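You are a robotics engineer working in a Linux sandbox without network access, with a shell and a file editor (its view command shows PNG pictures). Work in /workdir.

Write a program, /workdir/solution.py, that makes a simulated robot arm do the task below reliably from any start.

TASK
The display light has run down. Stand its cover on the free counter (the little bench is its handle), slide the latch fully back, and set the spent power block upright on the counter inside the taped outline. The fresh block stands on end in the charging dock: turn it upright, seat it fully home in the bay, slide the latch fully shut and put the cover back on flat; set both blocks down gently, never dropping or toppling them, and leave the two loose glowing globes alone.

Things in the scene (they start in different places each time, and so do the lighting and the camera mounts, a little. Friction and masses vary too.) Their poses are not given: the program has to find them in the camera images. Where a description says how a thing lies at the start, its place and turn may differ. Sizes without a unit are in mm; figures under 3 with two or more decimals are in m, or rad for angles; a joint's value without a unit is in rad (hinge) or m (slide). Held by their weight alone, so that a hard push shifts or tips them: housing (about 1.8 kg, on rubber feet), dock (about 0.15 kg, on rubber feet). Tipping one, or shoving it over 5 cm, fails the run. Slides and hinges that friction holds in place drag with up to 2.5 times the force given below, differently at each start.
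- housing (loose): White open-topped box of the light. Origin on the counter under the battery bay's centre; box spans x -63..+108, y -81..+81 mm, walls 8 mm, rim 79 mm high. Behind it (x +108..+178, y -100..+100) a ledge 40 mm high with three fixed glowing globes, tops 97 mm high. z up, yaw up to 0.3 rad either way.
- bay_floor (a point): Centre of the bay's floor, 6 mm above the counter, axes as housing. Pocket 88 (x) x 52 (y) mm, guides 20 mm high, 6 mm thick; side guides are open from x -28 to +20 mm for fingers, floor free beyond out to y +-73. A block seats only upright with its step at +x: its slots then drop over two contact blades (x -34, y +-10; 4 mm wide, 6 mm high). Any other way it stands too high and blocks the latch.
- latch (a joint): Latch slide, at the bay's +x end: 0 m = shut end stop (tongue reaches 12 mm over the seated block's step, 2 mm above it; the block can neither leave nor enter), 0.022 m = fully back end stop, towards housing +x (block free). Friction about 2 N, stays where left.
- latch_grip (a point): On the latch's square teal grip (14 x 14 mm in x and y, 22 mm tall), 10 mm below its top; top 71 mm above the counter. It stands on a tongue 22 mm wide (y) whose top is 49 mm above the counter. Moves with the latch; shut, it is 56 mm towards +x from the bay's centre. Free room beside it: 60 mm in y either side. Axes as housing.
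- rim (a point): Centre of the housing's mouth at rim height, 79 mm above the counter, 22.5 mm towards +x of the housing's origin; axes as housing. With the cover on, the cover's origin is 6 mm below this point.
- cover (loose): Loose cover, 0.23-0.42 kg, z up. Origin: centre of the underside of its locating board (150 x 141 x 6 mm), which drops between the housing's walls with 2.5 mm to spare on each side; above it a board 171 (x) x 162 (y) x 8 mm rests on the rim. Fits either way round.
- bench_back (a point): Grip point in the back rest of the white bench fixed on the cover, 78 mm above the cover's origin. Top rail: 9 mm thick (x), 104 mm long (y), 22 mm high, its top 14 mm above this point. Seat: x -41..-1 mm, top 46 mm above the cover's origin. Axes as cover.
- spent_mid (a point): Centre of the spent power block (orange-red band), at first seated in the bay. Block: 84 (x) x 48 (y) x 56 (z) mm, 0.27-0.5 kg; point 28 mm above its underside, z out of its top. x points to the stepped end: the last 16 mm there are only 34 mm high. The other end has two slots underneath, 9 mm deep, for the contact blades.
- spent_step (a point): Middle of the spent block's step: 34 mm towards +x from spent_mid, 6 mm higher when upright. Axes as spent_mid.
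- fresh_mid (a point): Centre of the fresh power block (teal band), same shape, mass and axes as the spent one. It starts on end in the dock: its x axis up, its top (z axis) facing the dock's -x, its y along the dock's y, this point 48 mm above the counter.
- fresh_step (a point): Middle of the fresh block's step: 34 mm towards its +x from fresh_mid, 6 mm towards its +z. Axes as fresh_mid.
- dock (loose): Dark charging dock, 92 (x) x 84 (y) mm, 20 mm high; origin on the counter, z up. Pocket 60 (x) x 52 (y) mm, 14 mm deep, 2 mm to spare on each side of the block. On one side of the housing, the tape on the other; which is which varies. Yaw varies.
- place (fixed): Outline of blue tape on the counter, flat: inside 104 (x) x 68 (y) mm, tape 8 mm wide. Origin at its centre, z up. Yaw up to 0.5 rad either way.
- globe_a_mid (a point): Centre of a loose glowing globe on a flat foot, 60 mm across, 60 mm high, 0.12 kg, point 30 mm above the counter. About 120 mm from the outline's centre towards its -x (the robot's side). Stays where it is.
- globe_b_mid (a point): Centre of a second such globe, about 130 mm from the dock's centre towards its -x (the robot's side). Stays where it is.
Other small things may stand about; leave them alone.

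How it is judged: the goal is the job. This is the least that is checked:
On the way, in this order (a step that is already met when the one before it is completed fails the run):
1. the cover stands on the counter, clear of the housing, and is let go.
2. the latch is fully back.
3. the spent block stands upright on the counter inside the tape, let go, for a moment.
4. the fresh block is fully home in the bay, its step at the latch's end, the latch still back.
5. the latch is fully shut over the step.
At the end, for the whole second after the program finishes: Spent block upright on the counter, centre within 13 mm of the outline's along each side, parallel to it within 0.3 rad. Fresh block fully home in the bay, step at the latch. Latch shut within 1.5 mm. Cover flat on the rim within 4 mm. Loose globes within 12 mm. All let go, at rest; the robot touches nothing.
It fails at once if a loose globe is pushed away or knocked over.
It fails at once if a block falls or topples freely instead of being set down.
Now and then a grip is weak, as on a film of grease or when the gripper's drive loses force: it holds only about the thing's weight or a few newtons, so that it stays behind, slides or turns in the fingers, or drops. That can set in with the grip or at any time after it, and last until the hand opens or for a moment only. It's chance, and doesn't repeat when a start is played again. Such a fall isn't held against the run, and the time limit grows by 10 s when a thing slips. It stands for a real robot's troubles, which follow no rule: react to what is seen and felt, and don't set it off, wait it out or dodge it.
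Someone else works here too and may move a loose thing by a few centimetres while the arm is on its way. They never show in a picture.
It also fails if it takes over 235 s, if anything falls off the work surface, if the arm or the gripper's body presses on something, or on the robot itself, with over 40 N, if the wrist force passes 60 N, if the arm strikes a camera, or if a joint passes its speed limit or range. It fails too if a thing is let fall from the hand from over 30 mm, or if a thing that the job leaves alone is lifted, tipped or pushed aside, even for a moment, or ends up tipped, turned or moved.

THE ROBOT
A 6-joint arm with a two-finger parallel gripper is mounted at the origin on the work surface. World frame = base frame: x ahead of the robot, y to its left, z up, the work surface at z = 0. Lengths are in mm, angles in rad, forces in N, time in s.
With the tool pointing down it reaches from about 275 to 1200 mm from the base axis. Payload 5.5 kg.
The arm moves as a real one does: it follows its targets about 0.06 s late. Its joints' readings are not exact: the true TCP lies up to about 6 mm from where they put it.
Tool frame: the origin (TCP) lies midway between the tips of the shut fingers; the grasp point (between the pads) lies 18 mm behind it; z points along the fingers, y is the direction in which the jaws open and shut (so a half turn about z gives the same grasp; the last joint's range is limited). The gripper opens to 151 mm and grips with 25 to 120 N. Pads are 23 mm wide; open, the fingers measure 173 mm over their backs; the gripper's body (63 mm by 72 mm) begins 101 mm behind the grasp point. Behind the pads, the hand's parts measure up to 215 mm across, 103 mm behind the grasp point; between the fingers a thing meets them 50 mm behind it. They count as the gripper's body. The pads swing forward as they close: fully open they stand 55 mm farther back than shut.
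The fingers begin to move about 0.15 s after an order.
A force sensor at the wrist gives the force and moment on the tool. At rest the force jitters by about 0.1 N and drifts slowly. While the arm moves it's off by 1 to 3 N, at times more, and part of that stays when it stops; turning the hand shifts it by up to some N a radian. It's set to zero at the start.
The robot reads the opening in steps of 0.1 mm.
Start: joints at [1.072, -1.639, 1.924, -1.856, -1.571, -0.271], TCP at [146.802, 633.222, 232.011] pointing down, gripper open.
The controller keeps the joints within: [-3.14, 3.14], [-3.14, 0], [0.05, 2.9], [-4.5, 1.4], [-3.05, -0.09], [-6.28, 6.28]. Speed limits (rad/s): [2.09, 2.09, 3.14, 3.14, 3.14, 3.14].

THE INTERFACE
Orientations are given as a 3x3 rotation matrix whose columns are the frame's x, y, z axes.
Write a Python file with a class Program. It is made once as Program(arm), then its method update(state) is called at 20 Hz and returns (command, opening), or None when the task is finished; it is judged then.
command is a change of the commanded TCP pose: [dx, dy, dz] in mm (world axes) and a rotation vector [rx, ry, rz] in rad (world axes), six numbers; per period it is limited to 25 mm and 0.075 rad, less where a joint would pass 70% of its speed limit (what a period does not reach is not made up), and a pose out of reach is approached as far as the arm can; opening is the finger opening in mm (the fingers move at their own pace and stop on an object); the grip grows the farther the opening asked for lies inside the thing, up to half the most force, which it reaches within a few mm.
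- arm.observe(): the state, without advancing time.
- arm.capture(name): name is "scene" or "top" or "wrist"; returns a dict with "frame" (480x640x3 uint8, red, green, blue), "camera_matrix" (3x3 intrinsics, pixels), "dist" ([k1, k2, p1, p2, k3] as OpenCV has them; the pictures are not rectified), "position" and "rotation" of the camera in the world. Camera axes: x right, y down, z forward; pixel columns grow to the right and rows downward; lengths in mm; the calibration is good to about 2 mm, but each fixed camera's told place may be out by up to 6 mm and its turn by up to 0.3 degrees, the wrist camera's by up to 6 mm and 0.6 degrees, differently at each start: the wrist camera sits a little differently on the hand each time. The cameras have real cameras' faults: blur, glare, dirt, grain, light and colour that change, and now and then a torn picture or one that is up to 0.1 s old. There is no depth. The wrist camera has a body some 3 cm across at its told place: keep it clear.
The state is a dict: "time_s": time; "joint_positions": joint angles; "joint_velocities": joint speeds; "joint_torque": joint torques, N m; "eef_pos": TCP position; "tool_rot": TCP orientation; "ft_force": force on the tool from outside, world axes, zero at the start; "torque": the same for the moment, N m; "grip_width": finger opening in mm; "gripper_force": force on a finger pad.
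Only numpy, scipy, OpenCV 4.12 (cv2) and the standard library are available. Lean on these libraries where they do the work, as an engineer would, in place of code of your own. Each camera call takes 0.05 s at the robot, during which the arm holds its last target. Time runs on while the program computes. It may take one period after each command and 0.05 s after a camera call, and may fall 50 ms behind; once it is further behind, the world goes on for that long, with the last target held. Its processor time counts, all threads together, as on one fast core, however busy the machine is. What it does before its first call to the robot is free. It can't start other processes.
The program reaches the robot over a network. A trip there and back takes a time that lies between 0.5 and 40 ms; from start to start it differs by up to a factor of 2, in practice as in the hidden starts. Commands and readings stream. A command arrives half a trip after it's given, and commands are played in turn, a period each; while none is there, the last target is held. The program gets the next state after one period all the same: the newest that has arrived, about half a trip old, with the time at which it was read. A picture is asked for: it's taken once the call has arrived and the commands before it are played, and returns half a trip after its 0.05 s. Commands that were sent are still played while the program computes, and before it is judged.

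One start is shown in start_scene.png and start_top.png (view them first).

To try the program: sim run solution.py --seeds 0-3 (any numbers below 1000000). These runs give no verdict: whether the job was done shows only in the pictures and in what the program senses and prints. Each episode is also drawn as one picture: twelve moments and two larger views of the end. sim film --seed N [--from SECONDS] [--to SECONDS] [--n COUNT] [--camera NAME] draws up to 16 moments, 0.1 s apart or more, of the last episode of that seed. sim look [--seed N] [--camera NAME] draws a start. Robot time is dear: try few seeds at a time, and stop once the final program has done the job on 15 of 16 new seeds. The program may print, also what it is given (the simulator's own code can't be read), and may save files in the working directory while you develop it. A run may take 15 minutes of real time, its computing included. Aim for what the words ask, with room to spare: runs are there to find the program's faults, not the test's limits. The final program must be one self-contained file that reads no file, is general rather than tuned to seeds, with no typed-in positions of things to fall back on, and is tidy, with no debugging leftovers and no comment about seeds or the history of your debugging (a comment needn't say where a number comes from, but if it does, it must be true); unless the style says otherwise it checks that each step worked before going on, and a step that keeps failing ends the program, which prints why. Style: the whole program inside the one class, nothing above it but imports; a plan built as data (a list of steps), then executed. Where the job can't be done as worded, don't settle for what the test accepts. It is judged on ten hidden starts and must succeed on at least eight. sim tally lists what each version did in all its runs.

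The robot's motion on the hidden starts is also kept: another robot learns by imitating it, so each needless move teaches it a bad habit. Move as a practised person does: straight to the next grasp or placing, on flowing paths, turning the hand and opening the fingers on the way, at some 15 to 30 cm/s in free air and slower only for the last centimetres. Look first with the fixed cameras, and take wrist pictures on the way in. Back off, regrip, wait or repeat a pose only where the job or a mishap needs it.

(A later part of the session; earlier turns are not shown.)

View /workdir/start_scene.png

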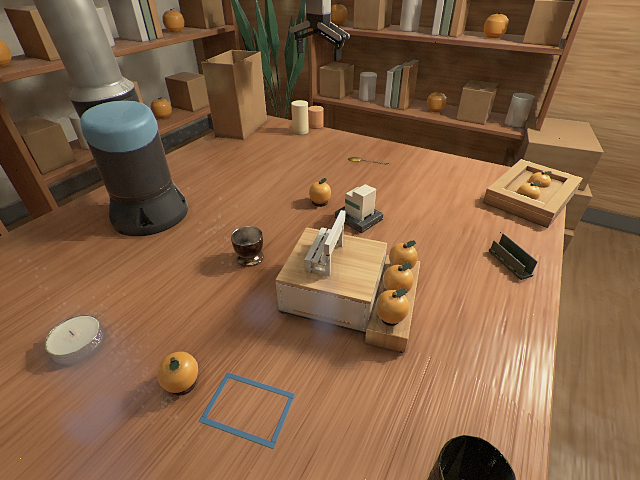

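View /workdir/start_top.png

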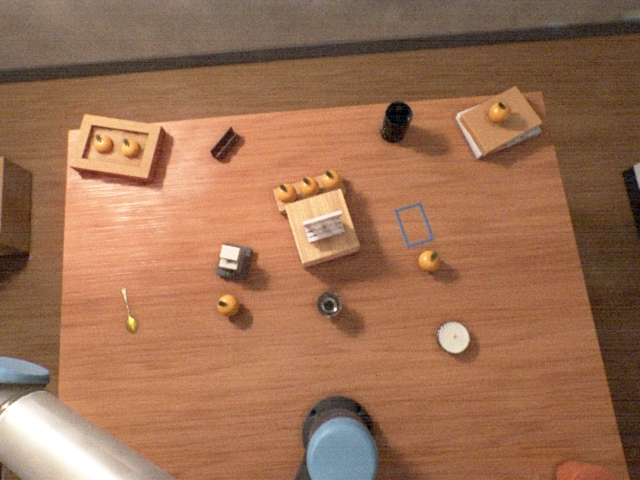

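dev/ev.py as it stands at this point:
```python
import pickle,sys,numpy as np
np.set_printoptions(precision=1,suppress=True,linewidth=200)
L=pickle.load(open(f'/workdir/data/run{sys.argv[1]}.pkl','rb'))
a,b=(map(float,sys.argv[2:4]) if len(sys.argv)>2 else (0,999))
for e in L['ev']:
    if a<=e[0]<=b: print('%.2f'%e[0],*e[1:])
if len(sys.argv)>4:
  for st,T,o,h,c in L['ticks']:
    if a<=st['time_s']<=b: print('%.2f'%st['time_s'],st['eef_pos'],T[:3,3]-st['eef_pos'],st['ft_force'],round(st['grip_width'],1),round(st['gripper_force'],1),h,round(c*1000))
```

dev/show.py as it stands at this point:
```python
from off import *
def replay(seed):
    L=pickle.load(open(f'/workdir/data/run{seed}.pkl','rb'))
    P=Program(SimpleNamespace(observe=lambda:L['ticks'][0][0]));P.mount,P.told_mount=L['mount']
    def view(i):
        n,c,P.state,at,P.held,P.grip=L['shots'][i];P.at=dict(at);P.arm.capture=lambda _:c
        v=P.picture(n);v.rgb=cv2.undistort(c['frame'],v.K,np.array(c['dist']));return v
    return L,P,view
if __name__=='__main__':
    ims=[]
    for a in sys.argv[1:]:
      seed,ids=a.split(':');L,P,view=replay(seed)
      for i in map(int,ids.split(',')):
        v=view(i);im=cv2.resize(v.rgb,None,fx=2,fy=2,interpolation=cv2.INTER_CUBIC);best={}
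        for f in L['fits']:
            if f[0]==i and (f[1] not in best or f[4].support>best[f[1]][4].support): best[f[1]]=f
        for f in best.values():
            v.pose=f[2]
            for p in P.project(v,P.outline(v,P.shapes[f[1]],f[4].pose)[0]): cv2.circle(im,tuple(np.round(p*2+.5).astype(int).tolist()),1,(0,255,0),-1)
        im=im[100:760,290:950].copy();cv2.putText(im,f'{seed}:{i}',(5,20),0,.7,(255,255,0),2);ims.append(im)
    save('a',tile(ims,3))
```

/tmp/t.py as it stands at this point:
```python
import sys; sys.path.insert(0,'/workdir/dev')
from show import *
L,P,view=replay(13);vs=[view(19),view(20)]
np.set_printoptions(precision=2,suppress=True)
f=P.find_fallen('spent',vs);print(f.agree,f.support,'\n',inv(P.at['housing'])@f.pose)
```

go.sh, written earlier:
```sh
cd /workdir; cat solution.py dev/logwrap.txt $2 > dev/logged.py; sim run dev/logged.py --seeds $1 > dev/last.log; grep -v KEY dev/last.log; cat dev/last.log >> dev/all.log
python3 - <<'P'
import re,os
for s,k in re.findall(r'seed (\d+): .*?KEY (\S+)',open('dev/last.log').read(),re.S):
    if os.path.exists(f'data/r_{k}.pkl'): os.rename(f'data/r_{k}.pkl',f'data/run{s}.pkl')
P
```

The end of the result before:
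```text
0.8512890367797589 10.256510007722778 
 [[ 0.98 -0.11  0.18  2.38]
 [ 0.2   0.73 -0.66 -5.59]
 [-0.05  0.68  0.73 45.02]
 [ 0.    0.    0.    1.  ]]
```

```bash
cd /workdir/dev && sh go.sh 13 dev/inj3.txt; python3 ev.py 13 13 45 | cut -c1-170;  sim tally | tail -2
```

```text
seed 13: ran (46.21 s, 0.38 s of it while the program computed)
  peaks (forces smoothed over 0.04 s; joint_speed as a share of its limit): {'wrist_N': 26.95, 'joint_speed': 0.62}
  printed:
    15.3 s, set the spent block inside the tape: it slid in the fingers and was put back
    37.6 s, put the cover back: it slipped out of the fingers
    Done after 44.7 s.
seed 13 drawn, picture: /workdir/pics/film_48_13.png
1 run
13.47 CLOSED 46.782 60 [-4.2 -0.7 10.2]
13.72 grip spent #16 [2.9 0.  3. ] [ 0.   4.8 -0. ] [0.37, 0.57, 0.75, 0.7, 0.39]
14.03 grip spent #17 [-3.8  0.2  1.5] [ 0.  -9.4  0. ] [0.62, 0.65, 0.63, 0.86, 0.66]
14.65 relax [528.6  76.1  32.6] [ 0.5 -0.1  2. ]
14.70 SET 5.4 [-0.4 -0.2  6.3]
16.15 scene #18 [0.2 0.2 0. ] [0.  0.  0.4] 0.84
16.15 see housing #20 [527.7  76.3   4.2] d [0.  0.  0.3] [0. 0. 0.] [0.74, 0.74, 0.73] v 114
16.15 see spent #20 [528.9  76.8  38.2] d [ 1.4  0.8 -0. ] [-0.   0.   1.1] [0.9, 0.9, 0.84] v 114
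16.73 see housing #21 [527.8  76.3   4.1] d [ 0.1 -0.  -0.1] [ 0.   0.  -0.1] [0.72, 0.72, 0.73] v 68
16.73 see spent #21 [529.1  76.8  38.1] d [ 0.1 -0.  -0. ] [-0.   0.   0.2] [0.8, 0.8, 0.79] v 68
17.75 CLOSED 46.782 60 [-6.3 -3.5 12.7]
18.00 grip spent #22 [0.7 0.2 0. ] [0. 0. 0.] [0.73, 0.83, 0.85, 0.66, 0.85]
19.36 grip spent #23 [-0.2 -0.   0. ] [ 0.  0. -0.] [0.82, 0.87, 0.77, 0.75, 0.87]
20.07 grip spent #24 [0.  0.2 0. ] [0. 0. 0.] [0.83, 0.84, 0.72, 0.72, 0.83]
20.77 relax [432.7 285.3  21.3] [-3.9 -2.2 14.2]
20.82 SET -0.1 [-2.9 -1.3 14.2]
21.48 see spent #25 [432.1 284.9  32.2] d [ 0.4 -0.9  0.1] [-1.1 -3.2 -0.7] [0.91, 0.91, 0.92] v 130
23.83 see dock #26 [ 482.  -266.1    3.9] d [ 3.  -2.1 -0.2] [ 0.   0.  -0.6] [0.71, 0.66, 0.67] v 138
23.83 see fresh #26 [ 482.  -265.4   51.9] d [-0.   0.7  0. ] [0.  0.  1.1] [0.62, 0.64, 0.66] v 138
24.25 see dock #27 [ 482.1 -266.3    3.6] d [ 0.1 -0.2 -0.2] [ 0.   0.  -0.8] [0.66, 0.66, 0.65] v 81
24.25 see fresh #27 [ 482.1 -265.7   51.6] d [ 0.1 -0.   0. ] [0.  0.  0.8] [0.63, 0.63, 0.63] v 81
25.42 CLOSED 46.782 60 [-2.5  1.2  7.1]
25.67 grip fresh #28 [0.2 0.1 0. ] [ 0. -0.  0.] [0.56, 0.63, 0.37, 0.64, 0.64]
27.48 grip fresh #29 [-0.4  0.1 -0. ] [ 0. -0.  0.] [0.96, 0.95, 0.94, 0.96, 0.95]
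27.48 see housing #29 [527.9  76.2   3.2] d [ 0.1 -0.1 -0.9] [0.  0.  0.4] [0.93, 0.93, 0.93] v 197
28.05 grip fresh #30 [ 0.   0.1 -0.1] [ 0. -0.  0.] [0.94, 0.94, 0.9, 0.58, 0.94]
28.05 see housing #30 [527.6  76.3   2.9] d [-0.3  0.1 -0.3] [ 0.  0. -0.] [0.77, 0.77, 0.77] v 78
30.42 relax [511.9  78.3  34. ] [ 0.4 -0.8  3.9]
30.47 SET 0.0 [ 0.8 -1.  11. ]
31.07 see fresh #31 [527.8  75.9  36.9] d [ 0.3 -0.5  0.1] [ 0.3  1.  -0.1] [0.94, 0.94, 0.94] v 130
31.98 see housing #32 [528.   76.5   3.8] d [0.4 0.2 0.8] [0.  0.  0.1] [0.86, 0.86, 0.85] v 152
32.19 see housing #33 [528.   76.6   4. ] d [-0.   0.1  0.2] [ 0.   0.  -0.1] [0.85, 0.85, 0.85] v 75
32.19 latch 22.0
33.00 CLOSED 9.492 61 [-6.2 -2.  13.2]
33.70 relax [582.9  68.3  58.7] [10.8 -3.4 -3.9]
34.16 see housing #35 [527.3  76.7   4.1] d [-0.7  0.1  0.1] [0. 0. 0.] [0.85, 0.85, 0.84] v 128
34.16 latch 0.0
34.16 scene #35 [-0.3  1.1 -1.2] [ 0.  0. -0.] 0.85
35.72 see cover #36 [674.8 310.1   5.1] d [-0.5  0.1 -0.3] [ 0.  0. -0.] [0.9, 0.9, 0.9] v 172
36.12 see cover #37 [674.7 310.    5.3] d [-0.1 -0.1  0.2] [ 0.   0.  -0.1] [0.91, 0.91, 0.91] v 84
37.09 CLOSED 6.101999999999999 61 [-0.7 -0.1  5.9]
37.34 grip cover #38 [ 0.4  0.2 18.1] [ 0.   3.4 -0. ] [0.59, 0.79, 0.84, 0.65, 0.64]
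38.36 scene #39 [ 0. -0.  0.] [0.  0.  0.1] 0.85
38.63 see cover #41 [675.  309.8   5.5] d [-0.3 -0.1 -0. ] [-0.   0.  -0.2] [0.9, 0.9, 0.9] v 139
39.20 see cover #42 [675.2 309.8   5.4] d [ 0.2  0.  -0. ] [-0.  0. -0.] [0.91, 0.91, 0.91] v 67
40.17 CLOSED 5.989 61 [-0.6 -0.1  5.7]
40.42 grip cover #43 [0.  0.3 0. ] [ 0.  0. -0.] [0.74, 0.84, 0.81, 0.7, 0.83]
41.92 grip cover #44 [-0.2  0.   0. ] [ 0.  0. -0.] [0.71, 0.81, 0.81, 0.71, 0.83]
41.92 scene #45 [-0.   0.1  0. ] [0. 0. 0.] 0.84
42.34 grip cover #46 [ 0. -0.  0.] [ 0.  0. -0.] [0.74, 0.84, 0.82, 0.69, 0.84]
42.34 scene #47 [-0.1  0.1  0. ] [0.  0.  0.1] 0.82
43.61 relax [549.1  73.7 140.1] [-6.6  1.6 13.1]
43.66 SET -0.1 [-11.    2.1  18.1]
44.26 see cover #48 [549.5  73.8  76.5] d [ 0.   0.4 -1.8] [ 0.8 -0.9  0.1] [0.95, 0.95, 0.95] v 130
version 21, dev/logged.py: 1 runs, on seeds 13; peak wrist force 27 N, highest fall 0 mm, largest shift of a thing to be left alone 0 mm
The program as it stands hasn't run.
```

```bash
cd /workdir/dev && python3 - <<'E'
s=open('inj3.txt').read()
s=s.replace("            s.done.add(name)\n","").replace("yield from s.pick(name,site);yield from s.dump","yield from s.pick(name,site);s.done.add(name);yield from s.dump")
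open('inj3.txt','w').write(s)
E
sh go.sh 13 dev/inj3.txt; python3 ev.py 13 13 45 | cut -c1-150;  sim tally | tail -2
```

```text
seed 13: ran (33.3 s, 9.86 s of it while the program computed)
  peaks (forces smoothed over 0.04 s; joint_speed as a share of its limit): {'wrist_N': 26.94, 'joint_speed': 0.51}
  printed:
    16.9 s, set the spent block inside the tape: staged drop
    18.6 s, set the spent block inside the tape: the hand cannot get at it
    24.6 s, set the spent block inside the tape: the hand cannot get at it
    30.4 s, set the spent block inside the tape: the hand cannot get at it
    31.0 s, set the spent block inside the tape: the hand cannot get at it
    31.7 s, set the spent block inside the tape: the hand cannot get at it
    Giving up: could not set the spent block inside the tape in 6 tries.
seed 13 drawn, picture: /workdir/pics/film_49_13.png
1 run
13.43 CLOSED 46.782 60 [-4.9 -2.5 11.1]
13.68 grip spent #16 [0.1 0.2 0. ] [0. 0. 0.] [0.72, 0.84, 0.84, 0.69, 0.84]
15.84 relax [526.   84.8  47.3] [-9.3  0.6 17.8]
15.89 SET 0.2 [-12.6   0.8  24.4]
16.89 TRUE [525.   84.8  57.8] [0. 0. 1.] [ 1.  -0.1  0. ]
17.69 scene #17 [0.1 0.2 0. ] [0.  0.  0.3] 0.85
18.57 FOUND #20 [575.9  22.8  59.8] [-0.  -0.1 -1. ] [-1.   0.2  0. ] 0.5749052049345851 3.8598853279374223
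23.68 scene #21 [0.1 0.2 0. ] [0.  0.  0.2] 0.83
24.61 FOUND #24 [528.9  70.4  49. ] [-0.1  0.7  0.7] [ 1.  -0.   0.1] 0.8382041205993277 10.1110548108019
30.35 scene #25 [0.1 0.2 0. ] [0.  0.  0.3] 0.84
31.02 scene #27 [0.1 0.2 0. ] [0.  0.  0.3] 0.84
31.70 scene #29 [0.1 0.2 0. ] [0.  0.  0.3] 0.85
version 22, dev/logged.py: 1 runs, on seeds 13; peak wrist force 27 N, highest fall 0 mm, largest shift of a thing to be left alone 0 mm
The program as it stands hasn't run.
```

```bash
cd /workdir && awk 'length>120' solution.py; cp solution.py dev/v_final1.py; sim run solution.py --seeds 100-103; sim tally | tail -1
```

```text
seed 100: ran (47.13 s, 1.15 s of it while the program computed)
  peaks (forces smoothed over 0.04 s; joint_speed as a share of its limit): {'wrist_N': 25.21, 'joint_speed': 0.58}
  printed:
    5.7 s, stand the cover on the counter: it slipped out of the fingers
    19.4 s, set the spent block inside the tape: it slid in the fingers and was put back
    Done after 45.8 s.
seed 101: ran (45.55 s, 0.46 s of it while the program computed)
  peaks (forces smoothed over 0.04 s; joint_speed as a share of its limit): {'wrist_N': 24.28, 'joint_speed': 0.53}
  printed:
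    Done after 44.2 s.
seed 102: ran (45.41 s, 0.54 s of it while the program computed)
  peaks (forces smoothed over 0.04 s; joint_speed as a share of its limit): {'wrist_N': 26.94, 'joint_speed': 0.58}
  printed:
    Done after 44.1 s.
seed 103: ran (40.29 s, 0.47 s of it while the program computed)
  peaks (forces smoothed over 0.04 s; joint_speed as a share of its limit): {'wrist_N': 25.53, 'joint_speed': 0.55}
  printed:
    Done after 39.0 s.
seed 100 drawn, picture: /workdir/pics/film_53_100.png
seed 101 drawn, picture: /workdir/pics/film_53_101.png
seed 102 drawn, picture: /workdir/pics/film_53_102.png
seed 103 drawn, picture: /workdir/pics/film_53_103.png
4 run
version 23, solution.py as it stands: 4 runs, on seeds 100-103; peak wrist force 27 N, highest fall 0 mm, largest shift of a thing to be left alone 0 mm
```

View /workdir/pics/film_53_101.png

```bash
cd /workdir && python3 -c "
import cv2;print(cv2.imread('pics/film_53_101.png').shape)"
```

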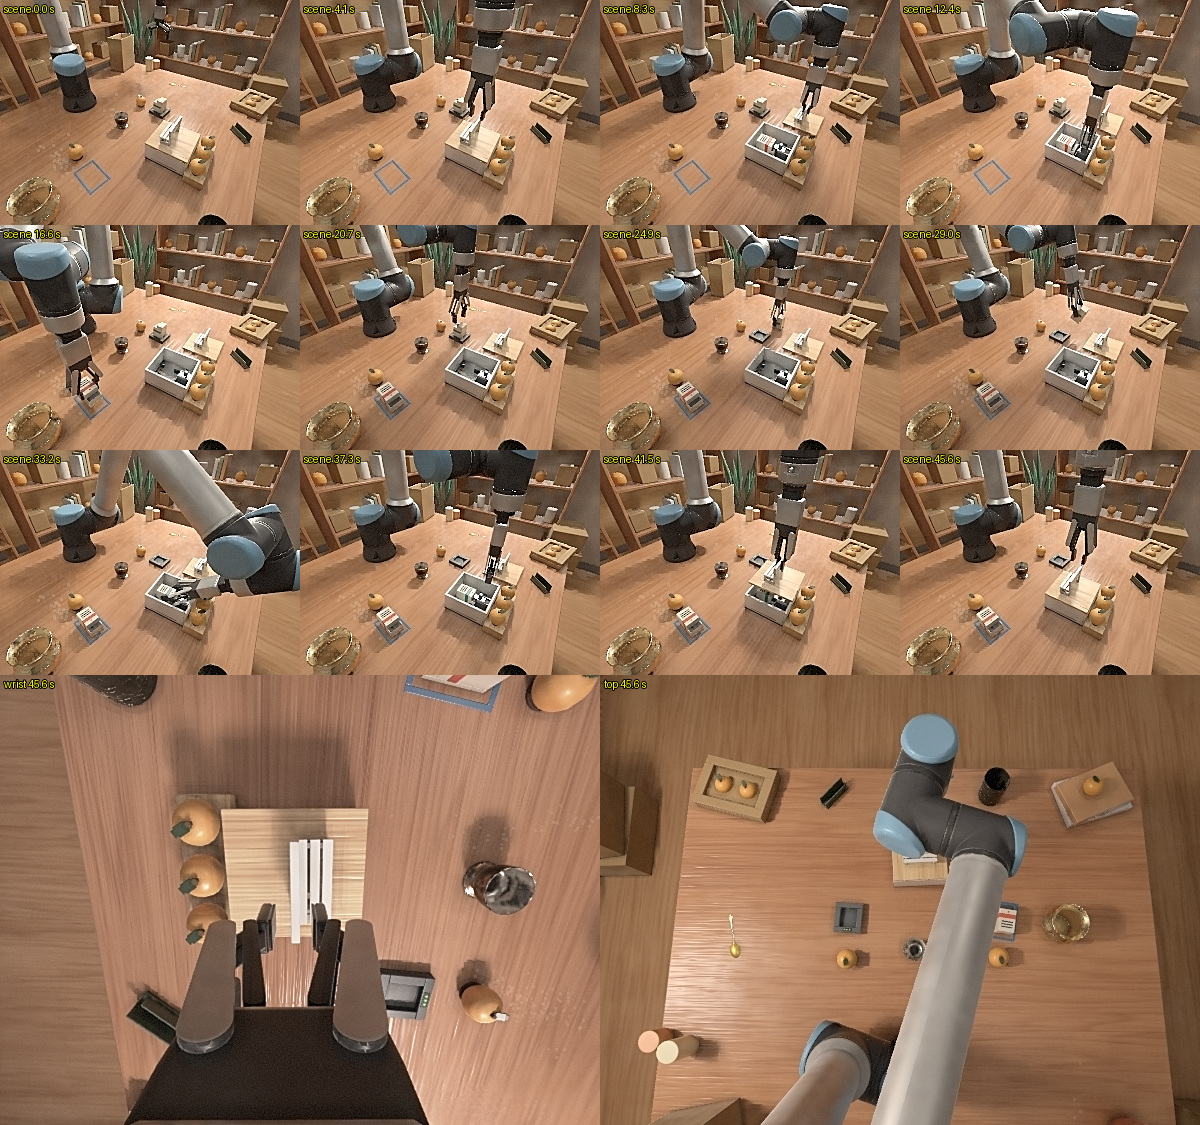

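```text
(1125, 1200, 3)
```

```bash
cd /workdir && sim run solution.py --seeds 104-107; sim tally | tail -1; time sim film --seed 100 --camera wrist --from 38 --to 42 --n 8
```

```text
seed 104: ran (39.58 s, 0.53 s of it while the program computed)
  peaks (forces smoothed over 0.04 s; joint_speed as a share of its limit): {'wrist_N': 26.67, 'joint_speed': 0.62}
  printed:
    Done after 38.3 s.
seed 105: ran (95.51 s, 0.63 s of it while the program computed)
  peaks (forces smoothed over 0.04 s; joint_speed as a share of its limit): {'wrist_N': 26.28, 'joint_speed': 0.6}
  printed:
    15.8 s, set the spent block inside the tape: it slid in the fingers and was put back
    38.9 s, put the cover back: it slipped out of the fingers
    52.8 s, put the cover back: it catches 5.4 mm above its seat
    62.9 s, put the cover back: it catches 9.5 mm above its seat
    73.2 s, put the cover back: it catches 5.8 mm above its seat
    83.5 s, put the cover back: it catches 9.6 mm above its seat
    94.1 s, put the cover back: it catches 5.8 mm above its seat
    Giving up: could not put the cover back in 6 tries.
seed 106: ran (40.29 s, 0.53 s of it while the program computed)
  peaks (forces smoothed over 0.04 s; joint_speed as a share of its limit): {'wrist_N': 23.47, 'joint_speed': 0.57}
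  printed:
    Done after 39.0 s.
seed 107: ran (45.47 s, 0.51 s of it while the program computed)
  peaks (forces smoothed over 0.04 s; joint_speed as a share of its limit): {'wrist_N': 25.87, 'joint_speed': 0.62}
  printed:
    Done after 44.2 s.
seed 104 drawn, picture: /workdir/pics/film_57_104.png
seed 105 drawn, picture: /workdir/pics/film_57_105.png
seed 106 drawn, picture: /workdir/pics/film_57_106.png
seed 107 drawn, picture: /workdir/pics/film_57_107.png
4 run
version 23, solution.py as it stands: 8 runs, on seeds 100-107; peak wrist force 27 N, highest fall 0 mm, largest shift of a thing to be left alone 1 mm
picture: /workdir/pics/part_0_100.png

real	0m1.142s
user	0m0.036s
sys	0m0.000s
```

```bash
cd /workdir && sim film --seed 105 --camera scene --from 37.5 --to 47 --n 16; sim film --seed 105 --camera wrist --from 37.5 --to 47 --n 16
```

View /workdir/pics/film_57_105.png

```text
picture: /workdir/pics/part_1_105.png
picture: /workdir/pics/part_2_105.png
```

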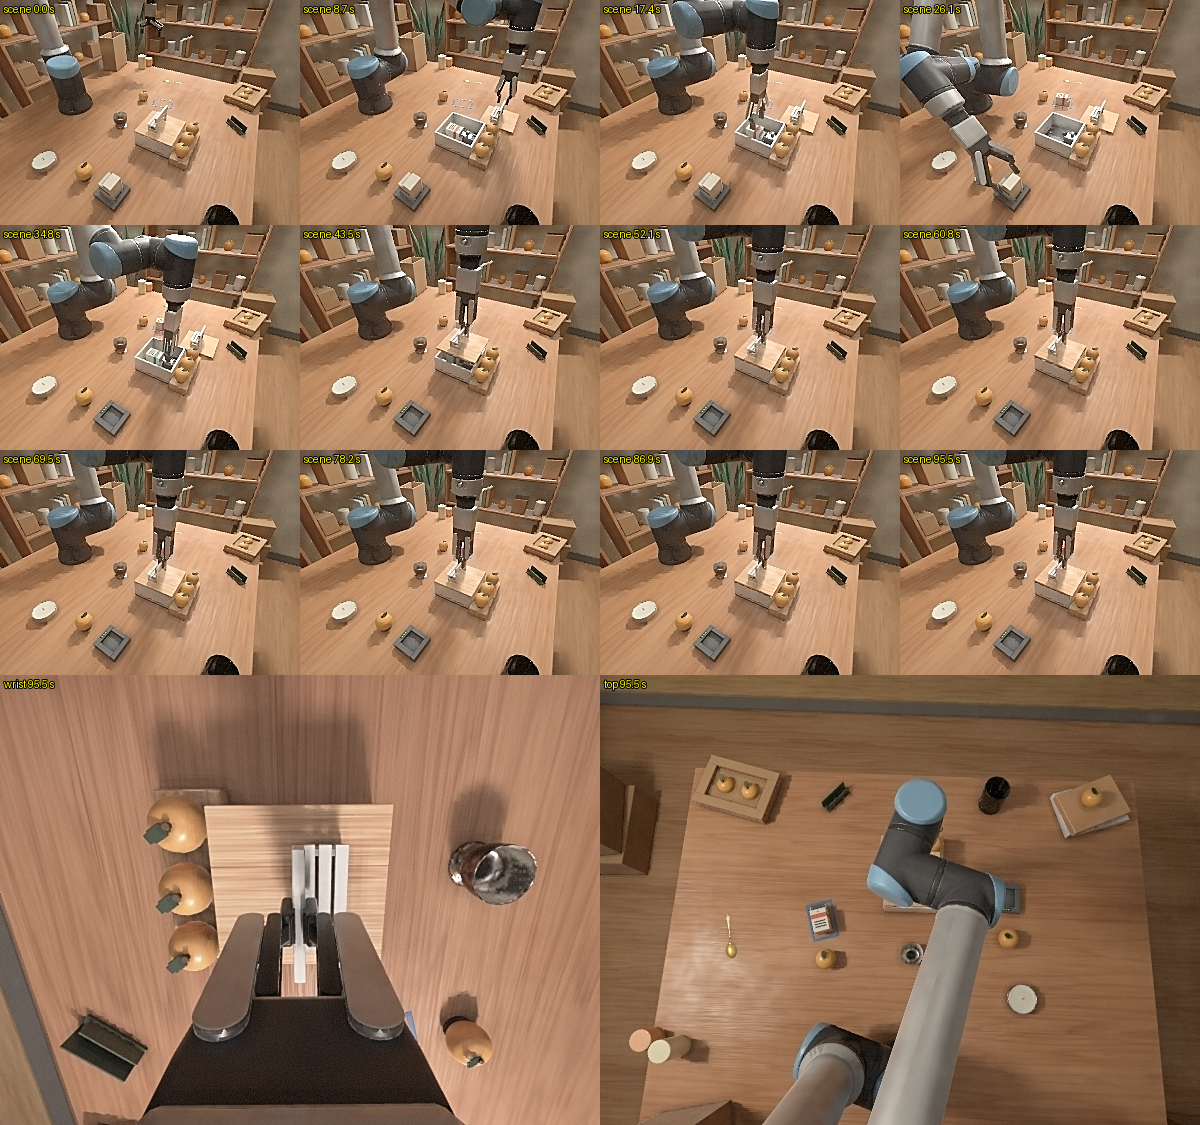

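View /workdir/pics/part_1_105.png

View /workdir/pics/part_2_105.png

```bash
cd /workdir/dev && sim film --seed 105 --camera scene --from 45.6 --to 45.7 --n 1;sim film --seed 105 --camera scene --from 1 --to 1.1 --n 1; cd ..; ls -t pics dev/pics 2>/dev/null| head -4
```

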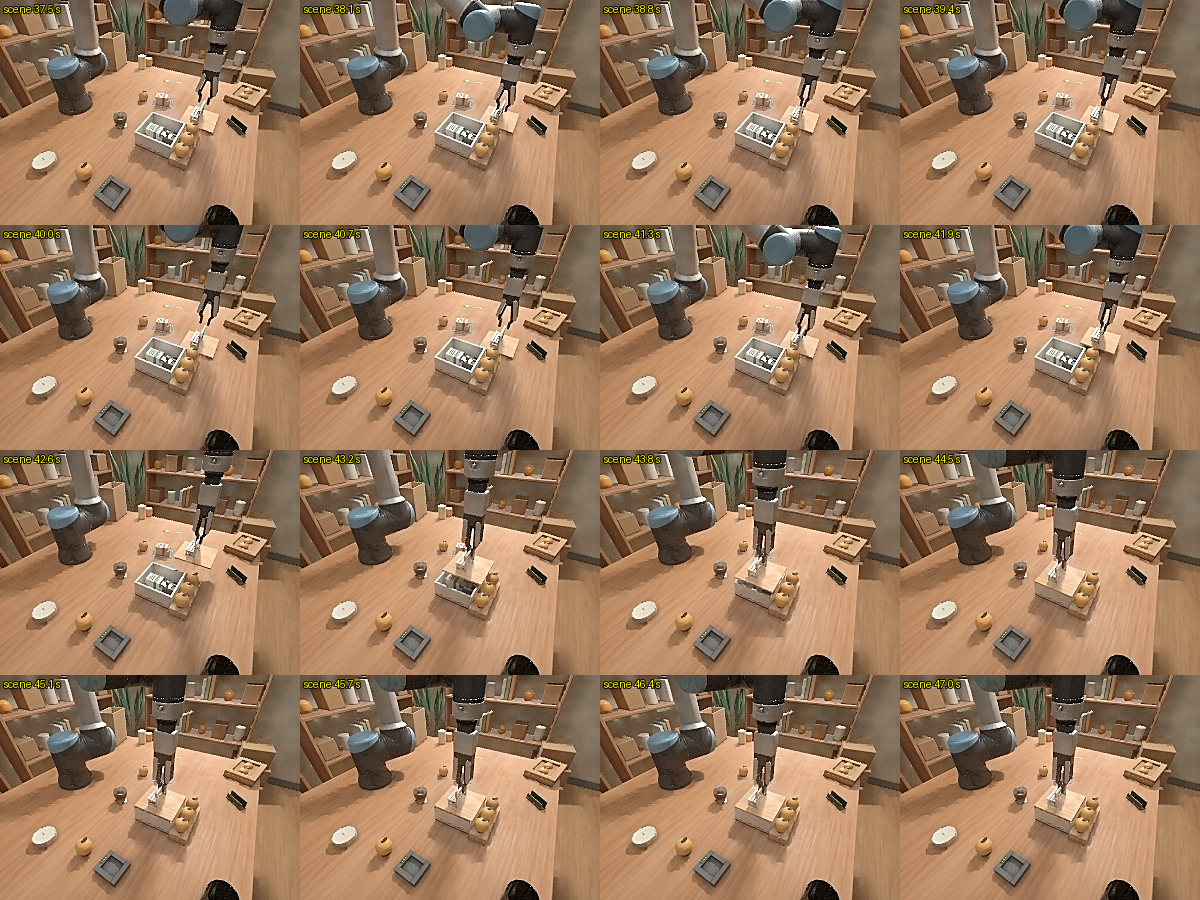

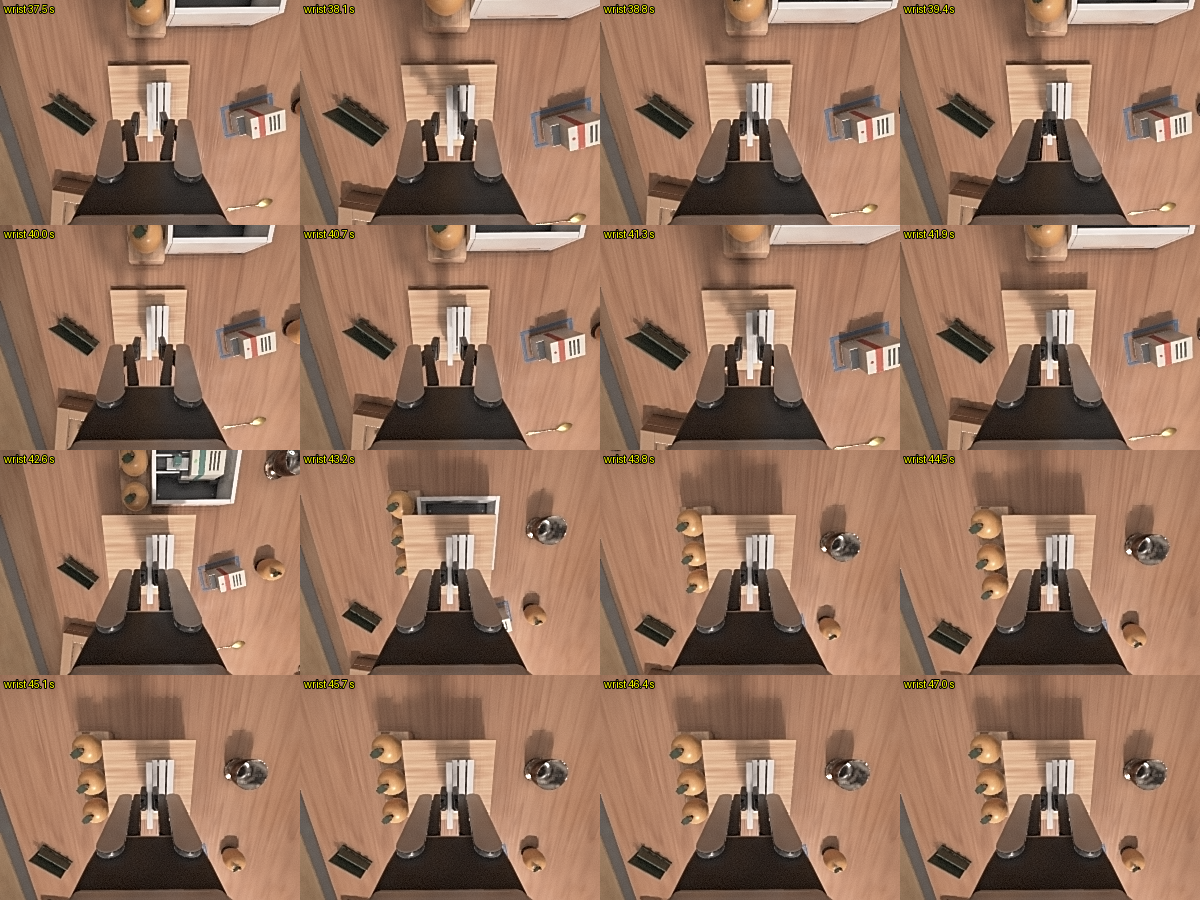

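```text
picture: /workdir/dev/pics/part_0_105.png
picture: /workdir/dev/pics/part_1_105.png
dev/pics:
part_1_105.png
part_0_105.png
```

```bash
cd /workdir/dev && sed -i 's/time_s.\]>150/time_s'"'"']>70/' logwrap.txt && sh go.sh 105; python3 ev.py 105 | cut -c1-150 | head -130
```

```text
seed 105: ran (39.72 s, 0.53 s of it while the program computed)
  peaks (forces smoothed over 0.04 s; joint_speed as a share of its limit): {'wrist_N': 26.28, 'joint_speed': 0.6}
  printed:
    Done after 38.2 s.
seed 105 drawn, picture: /workdir/pics/film_58_105.png
1 run
3.54 see housing #4 [536.3  -1.1   3.4] d [ -3.7 -10.1   3.4] [ 0.  0. -0.] [0.31, 0.6, 0.36, 0.41, 0.49, 0.42, 0.24, 0.29, 0.27, 0.61] v 137
3.54 see cover #4 [558.6  -2.3  75.9] d [-0.2 -1.3 -0.5] [ 0.   0.  -0.4] [0.7, 0.7, 0.74] v 137
4.00 see housing #5 [536.2  -0.3   5.2] d [-0.   0.8  1.8] [ 0.   0.  -0.2] [0.76, 0.76, 0.77] v 69
4.00 see cover #5 [558.7  -0.3  78.1] d [0.1 1.3 0.4] [0.  0.  0.4] [0.87, 0.87, 0.88] v 69
4.91 CLOSED 6.101999999999999 60 [-6.3  0.8 11. ]
5.16 grip cover #6 [0.1 0.  0. ] [0. 0. 0.] [0.7, 0.84, 0.81, 0.64, 0.84]
6.37 grip cover #7 [-0.1 -0.   0. ] [0. 0. 0.] [0.83, 0.84, 0.86, 0.81, 0.84]
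7.12 grip cover #8 [ 0.1 -0.1  0. ] [0. 0. 0.] [0.84, 0.84, 0.83, 0.8, 0.85]
7.73 relax [674.8 234.9  68. ] [-2.2 -0.3  6.9]
7.78 SET 1.0 [-3.5 -0.2  9.9]
8.38 see cover #9 [674.7 235.    4.4] d [-0.5 -0.1 -0.8] [ 0.5 -0.4 -0. ] [0.9, 0.9, 0.9] v 130
9.85 see housing #10 [537.8   0.8   5.9] d [1.5 1.  0.7] [0.  0.  0.2] [0.64, 0.63, 0.62] v 169
10.17 see housing #11 [537.7   0.5   5.4] d [-0.  -0.2 -0.5] [0.  0.  0.1] [0.79, 0.79, 0.8] v 82
10.17 latch 0.0
10.98 CLOSED 9.153 61 [-1.9  0.7  8.6]
11.58 relax [616.2   0.6  59.9] [-13.8   2.   20.8]
12.05 see housing #13 [537.8   0.5   4.4] d [ 0.  -0.1 -1. ] [ 0.   0.  -0.2] [0.76, 0.76, 0.77] v 128
12.05 latch 22.0
12.05 scene #13 [-7.9 -1.   1.7] [0.  0.  0.9] 0.79
12.58 see housing #14 [537.2   0.4   4.8] d [-0.6 -0.1  0.4] [0. 0. 0.] [0.67, 0.67, 0.67] v 159
12.58 see spent #14 [537.5   1.4  38.8] d [0.3 1.  0. ] [0.  0.  0.4] [0.85, 0.85, 0.84] v 159
12.79 scene #16 [ 0.7 -0.3  0. ] [ 0.   0.  -0.1] 0.77
12.79 scene #18 [ 0.7 -0.3  0. ] [ 0.   0.  -0.1] 0.76
12.79 scene #20 [ 0.7 -0.3  0. ] [ 0.   0.  -0.1] 0.77
12.79 see housing #20 [537.8   0.2   5.2] d [ 0.6 -0.2  0.4] [ 0.   0.  -0.2] [0.42, 0.42, 0.36, 0.28, 0.24, 0.15, 0.26, 0.19, 0.16, 0.44, 0.77, 0.77,
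12.79 see spent #20 [537.5   0.1  39.2] d [-0.6 -1.   0. ] [0. 0. 0.] [0.78, 0.78, 0.84] v 73
14.09 CLOSED 46.669 61 [-4.2  1.   8.8]
14.34 grip spent #21 [0.3 0.2 0. ] [0. 0. 0.] [0.73, 0.77, 0.7, 0.83, 0.8]
15.96 grip spent #22 [0.1 0.2 0. ] [0. 0. 0.] [0.81, 0.8, 0.81, 0.79, 0.81]
16.57 grip spent #23 [0. 0. 0.] [0. 0. 0.] [0.87, 0.94, 0.61, 0.77, 0.92]
17.27 relax [441.4 275.5  22.4] [-2.7 -1.1 10.2]
17.32 SET -0.2 [-2.5 -1.  12.1]
17.98 see spent #24 [440.1 274.5  35. ] d [-0.3 -1.1  1.8] [-1.9 -1.2 -1. ] [0.83, 0.83, 0.83] v 130
20.38 see dock #25 [ 527.7 -301.7    5.5] d [ 3.7 -4.7  0.2] [0.  0.  1.3] [0.69, 0.65, 0.68] v 168
20.38 see fresh #25 [ 527.8 -301.7   53.5] d [0.2 0.1 0. ] [ 0.   0.  -0.5] [0.65, 0.65, 0.66] v 168
20.84 see dock #26 [ 527.2 -302.3    5.6] d [-0.4 -0.6  0.1] [ 0.   0.  -0.7] [0.72, 0.72, 0.73] v 74
20.84 see fresh #26 [ 527.3 -302.3   53.6] d [-0.1 -0.   0. ] [0.  0.  0.3] [0.7, 0.7, 0.7] v 74
22.00 CLOSED 46.782 61 [-2.8  0.5  5. ]
22.25 grip fresh #27 [0.2 0.1 0. ] [ 0. -0.  0.] [0.64, 0.74, 0.71, 0.54, 0.77]
24.02 grip fresh #28 [-0.2  0.1  1.3] [-0. -0. -0.] [0.95, 0.94, 0.95, 0.63, 0.95]
24.02 see housing #28 [538.1   0.3   4.5] d [ 0.3  0.1 -0.7] [0.  0.  0.2] [0.69, 0.69, 0.67] v 185
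24.58 grip fresh #29 [-0.  0. -0.] [-0.  0. -0.] [0.95, 0.95, 0.5, 0.95, 0.95]
24.58 see housing #29 [537.6   0.6   3.5] d [-0.5  0.3 -1. ] [0. 0. 0.] [0.68, 0.68, 0.69] v 75
27.00 relax [522.9   0.5  34.9] [1.1 0.7 9.5]
27.05 SET -0.5 [ 0.6  1.5 12.9]
27.65 see fresh #30 [537.8   0.5  37.1] d [ 0.3 -0.1 -0.4] [ 0.4  0.8 -0.1] [0.96, 0.96, 0.96] v 130
28.57 see housing #31 [537.9   0.7   4.8] d [0.2 0.  1.3] [ 0.   0.  -0.1] [0.69, 0.69, 0.68] v 152
28.73 see housing #32 [537.8   0.7   4.8] d [-0.1  0.  -0. ] [0.  0.  0.1] [0.76, 0.76, 0.76] v 114
28.73 latch 22.0
29.53 CLOSED 9.379 61 [-6.8  0.9 12.4]
30.18 relax [593.5   0.5  59.4] [ 6.3 -0.1  1.7]
30.64 see housing #34 [537.3   0.5   4.5] d [-0.5 -0.2 -0.3] [ 0.   0.  -0.1] [0.77, 0.77, 0.77] v 128
30.64 latch 0.0
30.64 scene #34 [ 0.3 -0.3  0.2] [ 0.   0.  -0.1] 0.79
32.25 see cover #35 [674.8 235.    4.7] d [-0.4  0.  -0.5] [ 0. -0. -0.] [0.83, 0.83, 0.83] v 171
32.66 see cover #36 [674.7 234.9   4.5] d [-0.  -0.1 -0.2] [ 0.   0.  -0.1] [0.84, 0.84, 0.84] v 85
33.62 CLOSED 6.101999999999999 61 [-1.2 -0.   6. ]
33.88 grip cover #37 [0.2 0.2 0. ] [0. 0. 0.] [0.83, 0.83, 0.8, 0.74, 0.83]
35.39 grip cover #38 [-0.2 -0.1  0. ] [0. 0. 0.] [0.84, 0.83, 0.8, 0.69, 0.82]
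35.39 scene #39 [ 0.1 -0.1  0. ] [0. 0. 0.] 0.71
35.77 grip cover #40 [ 0.1 -0.   0. ] [ 0.  0. -0.] [0.82, 0.81, 0.81, 0.62, 0.81]
35.77 scene #41 [-0.1 -0.3  0. ] [0.  0.  0.2] 0.73
37.08 relax [559.5   0.5 139.3] [-9.1  3.  15.1]
37.13 SET -0.7 [-12.4   3.8  19.7]
37.73 see cover #42 [559.8   0.8  77. ] d [ 0.1  0.2 -1. ] [ 0.9 -0.8 -0.1] [0.89, 0.89, 0.89] v 130
```

```bash
cd /workdir/dev && rm -rf pics; cat > /tmp/t.py <<'E'
import sys; sys.path.insert(0,'/workdir/dev')
from show import *
np.set_printoptions(precision=1,suppress=True,linewidth=200)
def free(P,v,g,n=3):
    T=g
    for _ in range(n): f=P.fit(v,P.shapes[P.held],T,np.array([3,.3,3,0,.08,.002]),pivot=np.array([0,0,-20]));T=f.pose
    return f
for s in [4,5,6,7,8,9,10,11,12,105]:
    L,P,view=replay(s)
    for name in ('cover','fresh'):
      out=[];g=None
      for e in L['ev']:
        if e[1]=='CLOSED': g=None
        if e[1]=='grip' and e[2]==name:
            v=view(int(e[3][1:]));v=P.relative(v,v.tool)
            if g is None: g=P.grip;out.append('|')
            f=free(P,v,P.grip);sh,tu=P.gap(g,f.pose);out.append('(%.1f %.1f %.1f)'%(sh[0],sh[2],tu[1]*100))
            if name=='cover':last=(v,g)
      print(s,name,*out)
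    print('   ',[float(e[2]) for e in L['ev'] if e[1]=='SET'],[(e[6],e[7]) for e in L['ev'] if e[1]=='see'][-1])
# failed run's end picture
im=cv2.imread('/workdir/pics/film_57_105.png')[675:,:600,::-1]
n,c,*_=L['shots'][40];c['frame']=np.ascontiguousarray(cv2.resize(im,(640,480),interpolation=cv2.INTER_CUBIC))
for d in (c['dist'],[0]*5):
    c['dist']=d;P.lenses={};v=view(40);v=P.relative(v,v.tool);f=free(P,v,last[1],6);print(P.gap(last[1],f.pose)[0],P.gap(last[1],f.pose)[1]*100,f.agree)
E
python3 /tmp/t.py
```

```text
4 cover | (-0.0 1.3 0.7) (-0.2 1.5 0.5) (-0.2 1.2 0.4) | (0.0 0.7 0.8) (-0.2 1.3 0.8) (1.1 1.1 -0.1)
4 fresh | (1.5 -3.0 3.3) (-0.4 0.5 -1.6) (-0.2 0.3 -0.5)
    [1.0, 0.9, 0.2, 0.2] (array([-0.3,  0.2, -1. ]), array([ 1.4, -1.1,  0.1]))
5 cover | (0.1 1.7 1.6) (-0.1 1.8 0.9) (0.4 2.1 2.0) | (0.1 0.8 1.9) (0.1 1.4 0.9) (0.2 1.3 0.9)
5 fresh | (-0.0 -0.2 -2.1) (-0.8 1.8 -3.4) (-0.4 -0.2 -3.7)
    [1.6, -0.3, 0.3, -0.2] (array([-0. ,  0.2, -1. ]), array([ 1. , -0.7,  0.1]))
6 cover | (0.2 1.5 0.4) (-0.1 1.9 -0.3) (0.0 1.3 0.0) | (0.3 1.1 1.7) (-0.0 1.9 1.4) (0.8 1.7 0.6)
6 fresh | (-0.1 -1.3 -6.6) (-1.0 2.9 -0.4) (-0.6 1.9 -1.0)
    [0.5, -0.7, -1.7, 0.5] (array([ 0.2,  0.1, -1.5]), array([ 1. , -1.2,  0. ]))
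7 cover | (-0.2 1.8 1.1) (-0.4 2.0 0.2) (-0.4 1.6 0.3) | (0.3 0.5 0.8) (0.1 0.9 0.8) (0.9 1.4 1.9)
7 fresh | (0.1 -0.3 1.4) (-0.7 1.4 -1.0) (-0.5 0.9 -1.6)
    [1.2, 0.8, 0.2, 0.3] (array([-0.2,  0.2, -2. ]), array([ 1.3, -1.3,  0.2]))
8 cover | (-0.1 1.4 0.1) (-0.4 1.2 -0.4) (-0.3 0.5 -0.2) | (0.3 0.9 1.3) (0.1 2.4 1.4) (-0.1 1.7 0.7) (-0.0 1.5 0.8) (-0.0 1.5 0.8) (-0.0 1.6 0.7) (-0.1 1.7 0.7)
8 fresh | (0.0 -2.5 -6.0) (-0.4 1.3 -0.2) (-0.3 0.8 -0.7)
    [1.0, -0.2, 3.6, 7.5, 7.5, 6.0, 6.4, 1.3] (array([ 0.1,  0.2, -1.5]), array([-0.5, -1.2,  0.1]))
9 cover | (-0.1 2.1 1.8) (-0.2 2.3 1.3) (-0.0 2.2 1.2) | (0.2 0.7 1.1) (-0.0 2.4 1.4) (-0.3 2.9 0.5) (1.8 8.0 1.8) (1.8 8.0 1.7)
9 fresh | (0.1 -2.1 -4.2) (-0.5 0.3 -3.3) (0.0 1.1 3.9) (-0.2 -0.8 -2.9)
    [1.1, 0.3, -0.8, -2.1] (array([ 0.3, -0.1, -1.2]), array([ 0.2, -0.8, -0.1]))
10 cover | (0.5 2.3 0.0) (-0.8 6.0 -0.4) (-0.7 5.4 -0.4) | (0.1 0.5 -0.4) (-0.3 1.1 -1.0) (-0.2 1.1 -0.8) (-0.2 1.1 -0.8)
10 fresh | (0.3 -5.0 -7.2) (1.9 -2.7 -1.6) (2.0 -3.2 -2.3) | (-0.4 4.3 -4.6) (-1.2 7.7 -1.3) (-1.1 7.6 -0.8) (-1.0 7.7 -0.6)
    [1.3, 1.8, 5.9, 0.5, -0.6] (array([-0.1,  1.1, -0.9]), array([ 0.8, -0.8,  0.4]))
11 cover | (0.7 2.6 0.0) (-0.6 2.5 -0.3) (-0.5 1.6 -0.7) | (0.0 1.1 -0.5) (-0.6 2.4 -0.2) (1.6 2.7 -0.7)
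11 fresh | (-1.4 3.6 -0.3) (-1.1 1.4 -2.0) (-1.1 1.9 -1.1) | (-0.4 -0.5 -6.3) (-1.6 4.4 -3.0) | (-0.5 -0.9 -5.0) (-0.4 0.8 0.3) (-0.7 0.6 6.1) (-0.4 -0.1 6.7)
    [0.4, -1.3, 2.6, 0.4, 1.7, 0.1] (array([-0. ,  0.1, -0.9]), array([-1.7, -0.6,  0.1]))
12 cover | (-0.1 0.8 0.5) (-0.1 1.7 0.5) (-0.1 1.6 0.4) | (0.1 0.3 0.5) (0.0 1.0 1.0) (1.6 0.6 0.9) (0.1 0.8 1.2)
12 fresh | (-0.4 0.1 -2.9) (-0.3 -0.8 -5.4) (0.2 1.3 4.5) (0.1 2.1 5.6)
    [0.6, -0.0, -0.9, -0.7] (array([-0.1,  0.3, -1.2]), array([ 0.7, -0.8,  0.1]))
105 cover | (0.2 2.5 0.9) (-0.0 2.5 -0.1) (0.2 2.3 0.9) | (0.2 0.6 0.8) (0.1 1.7 1.3) (0.2 1.7 1.3)
105 fresh | (0.6 -3.7 -7.4) (-0.2 2.4 0.4) (0.0 1.0 -0.3)
    [1.0, -0.2, -0.5, -0.7] (array([ 0.1,  0.2, -1. ]), array([ 0.9, -0.8, -0.1]))
[-6.9  0.2  4.1] [ 0.  -2.6  0.3] 0.5495265177779227
[ 5.4 -0.   6.7] [-0.   8.4  0.1] 0.3324310362026773
```

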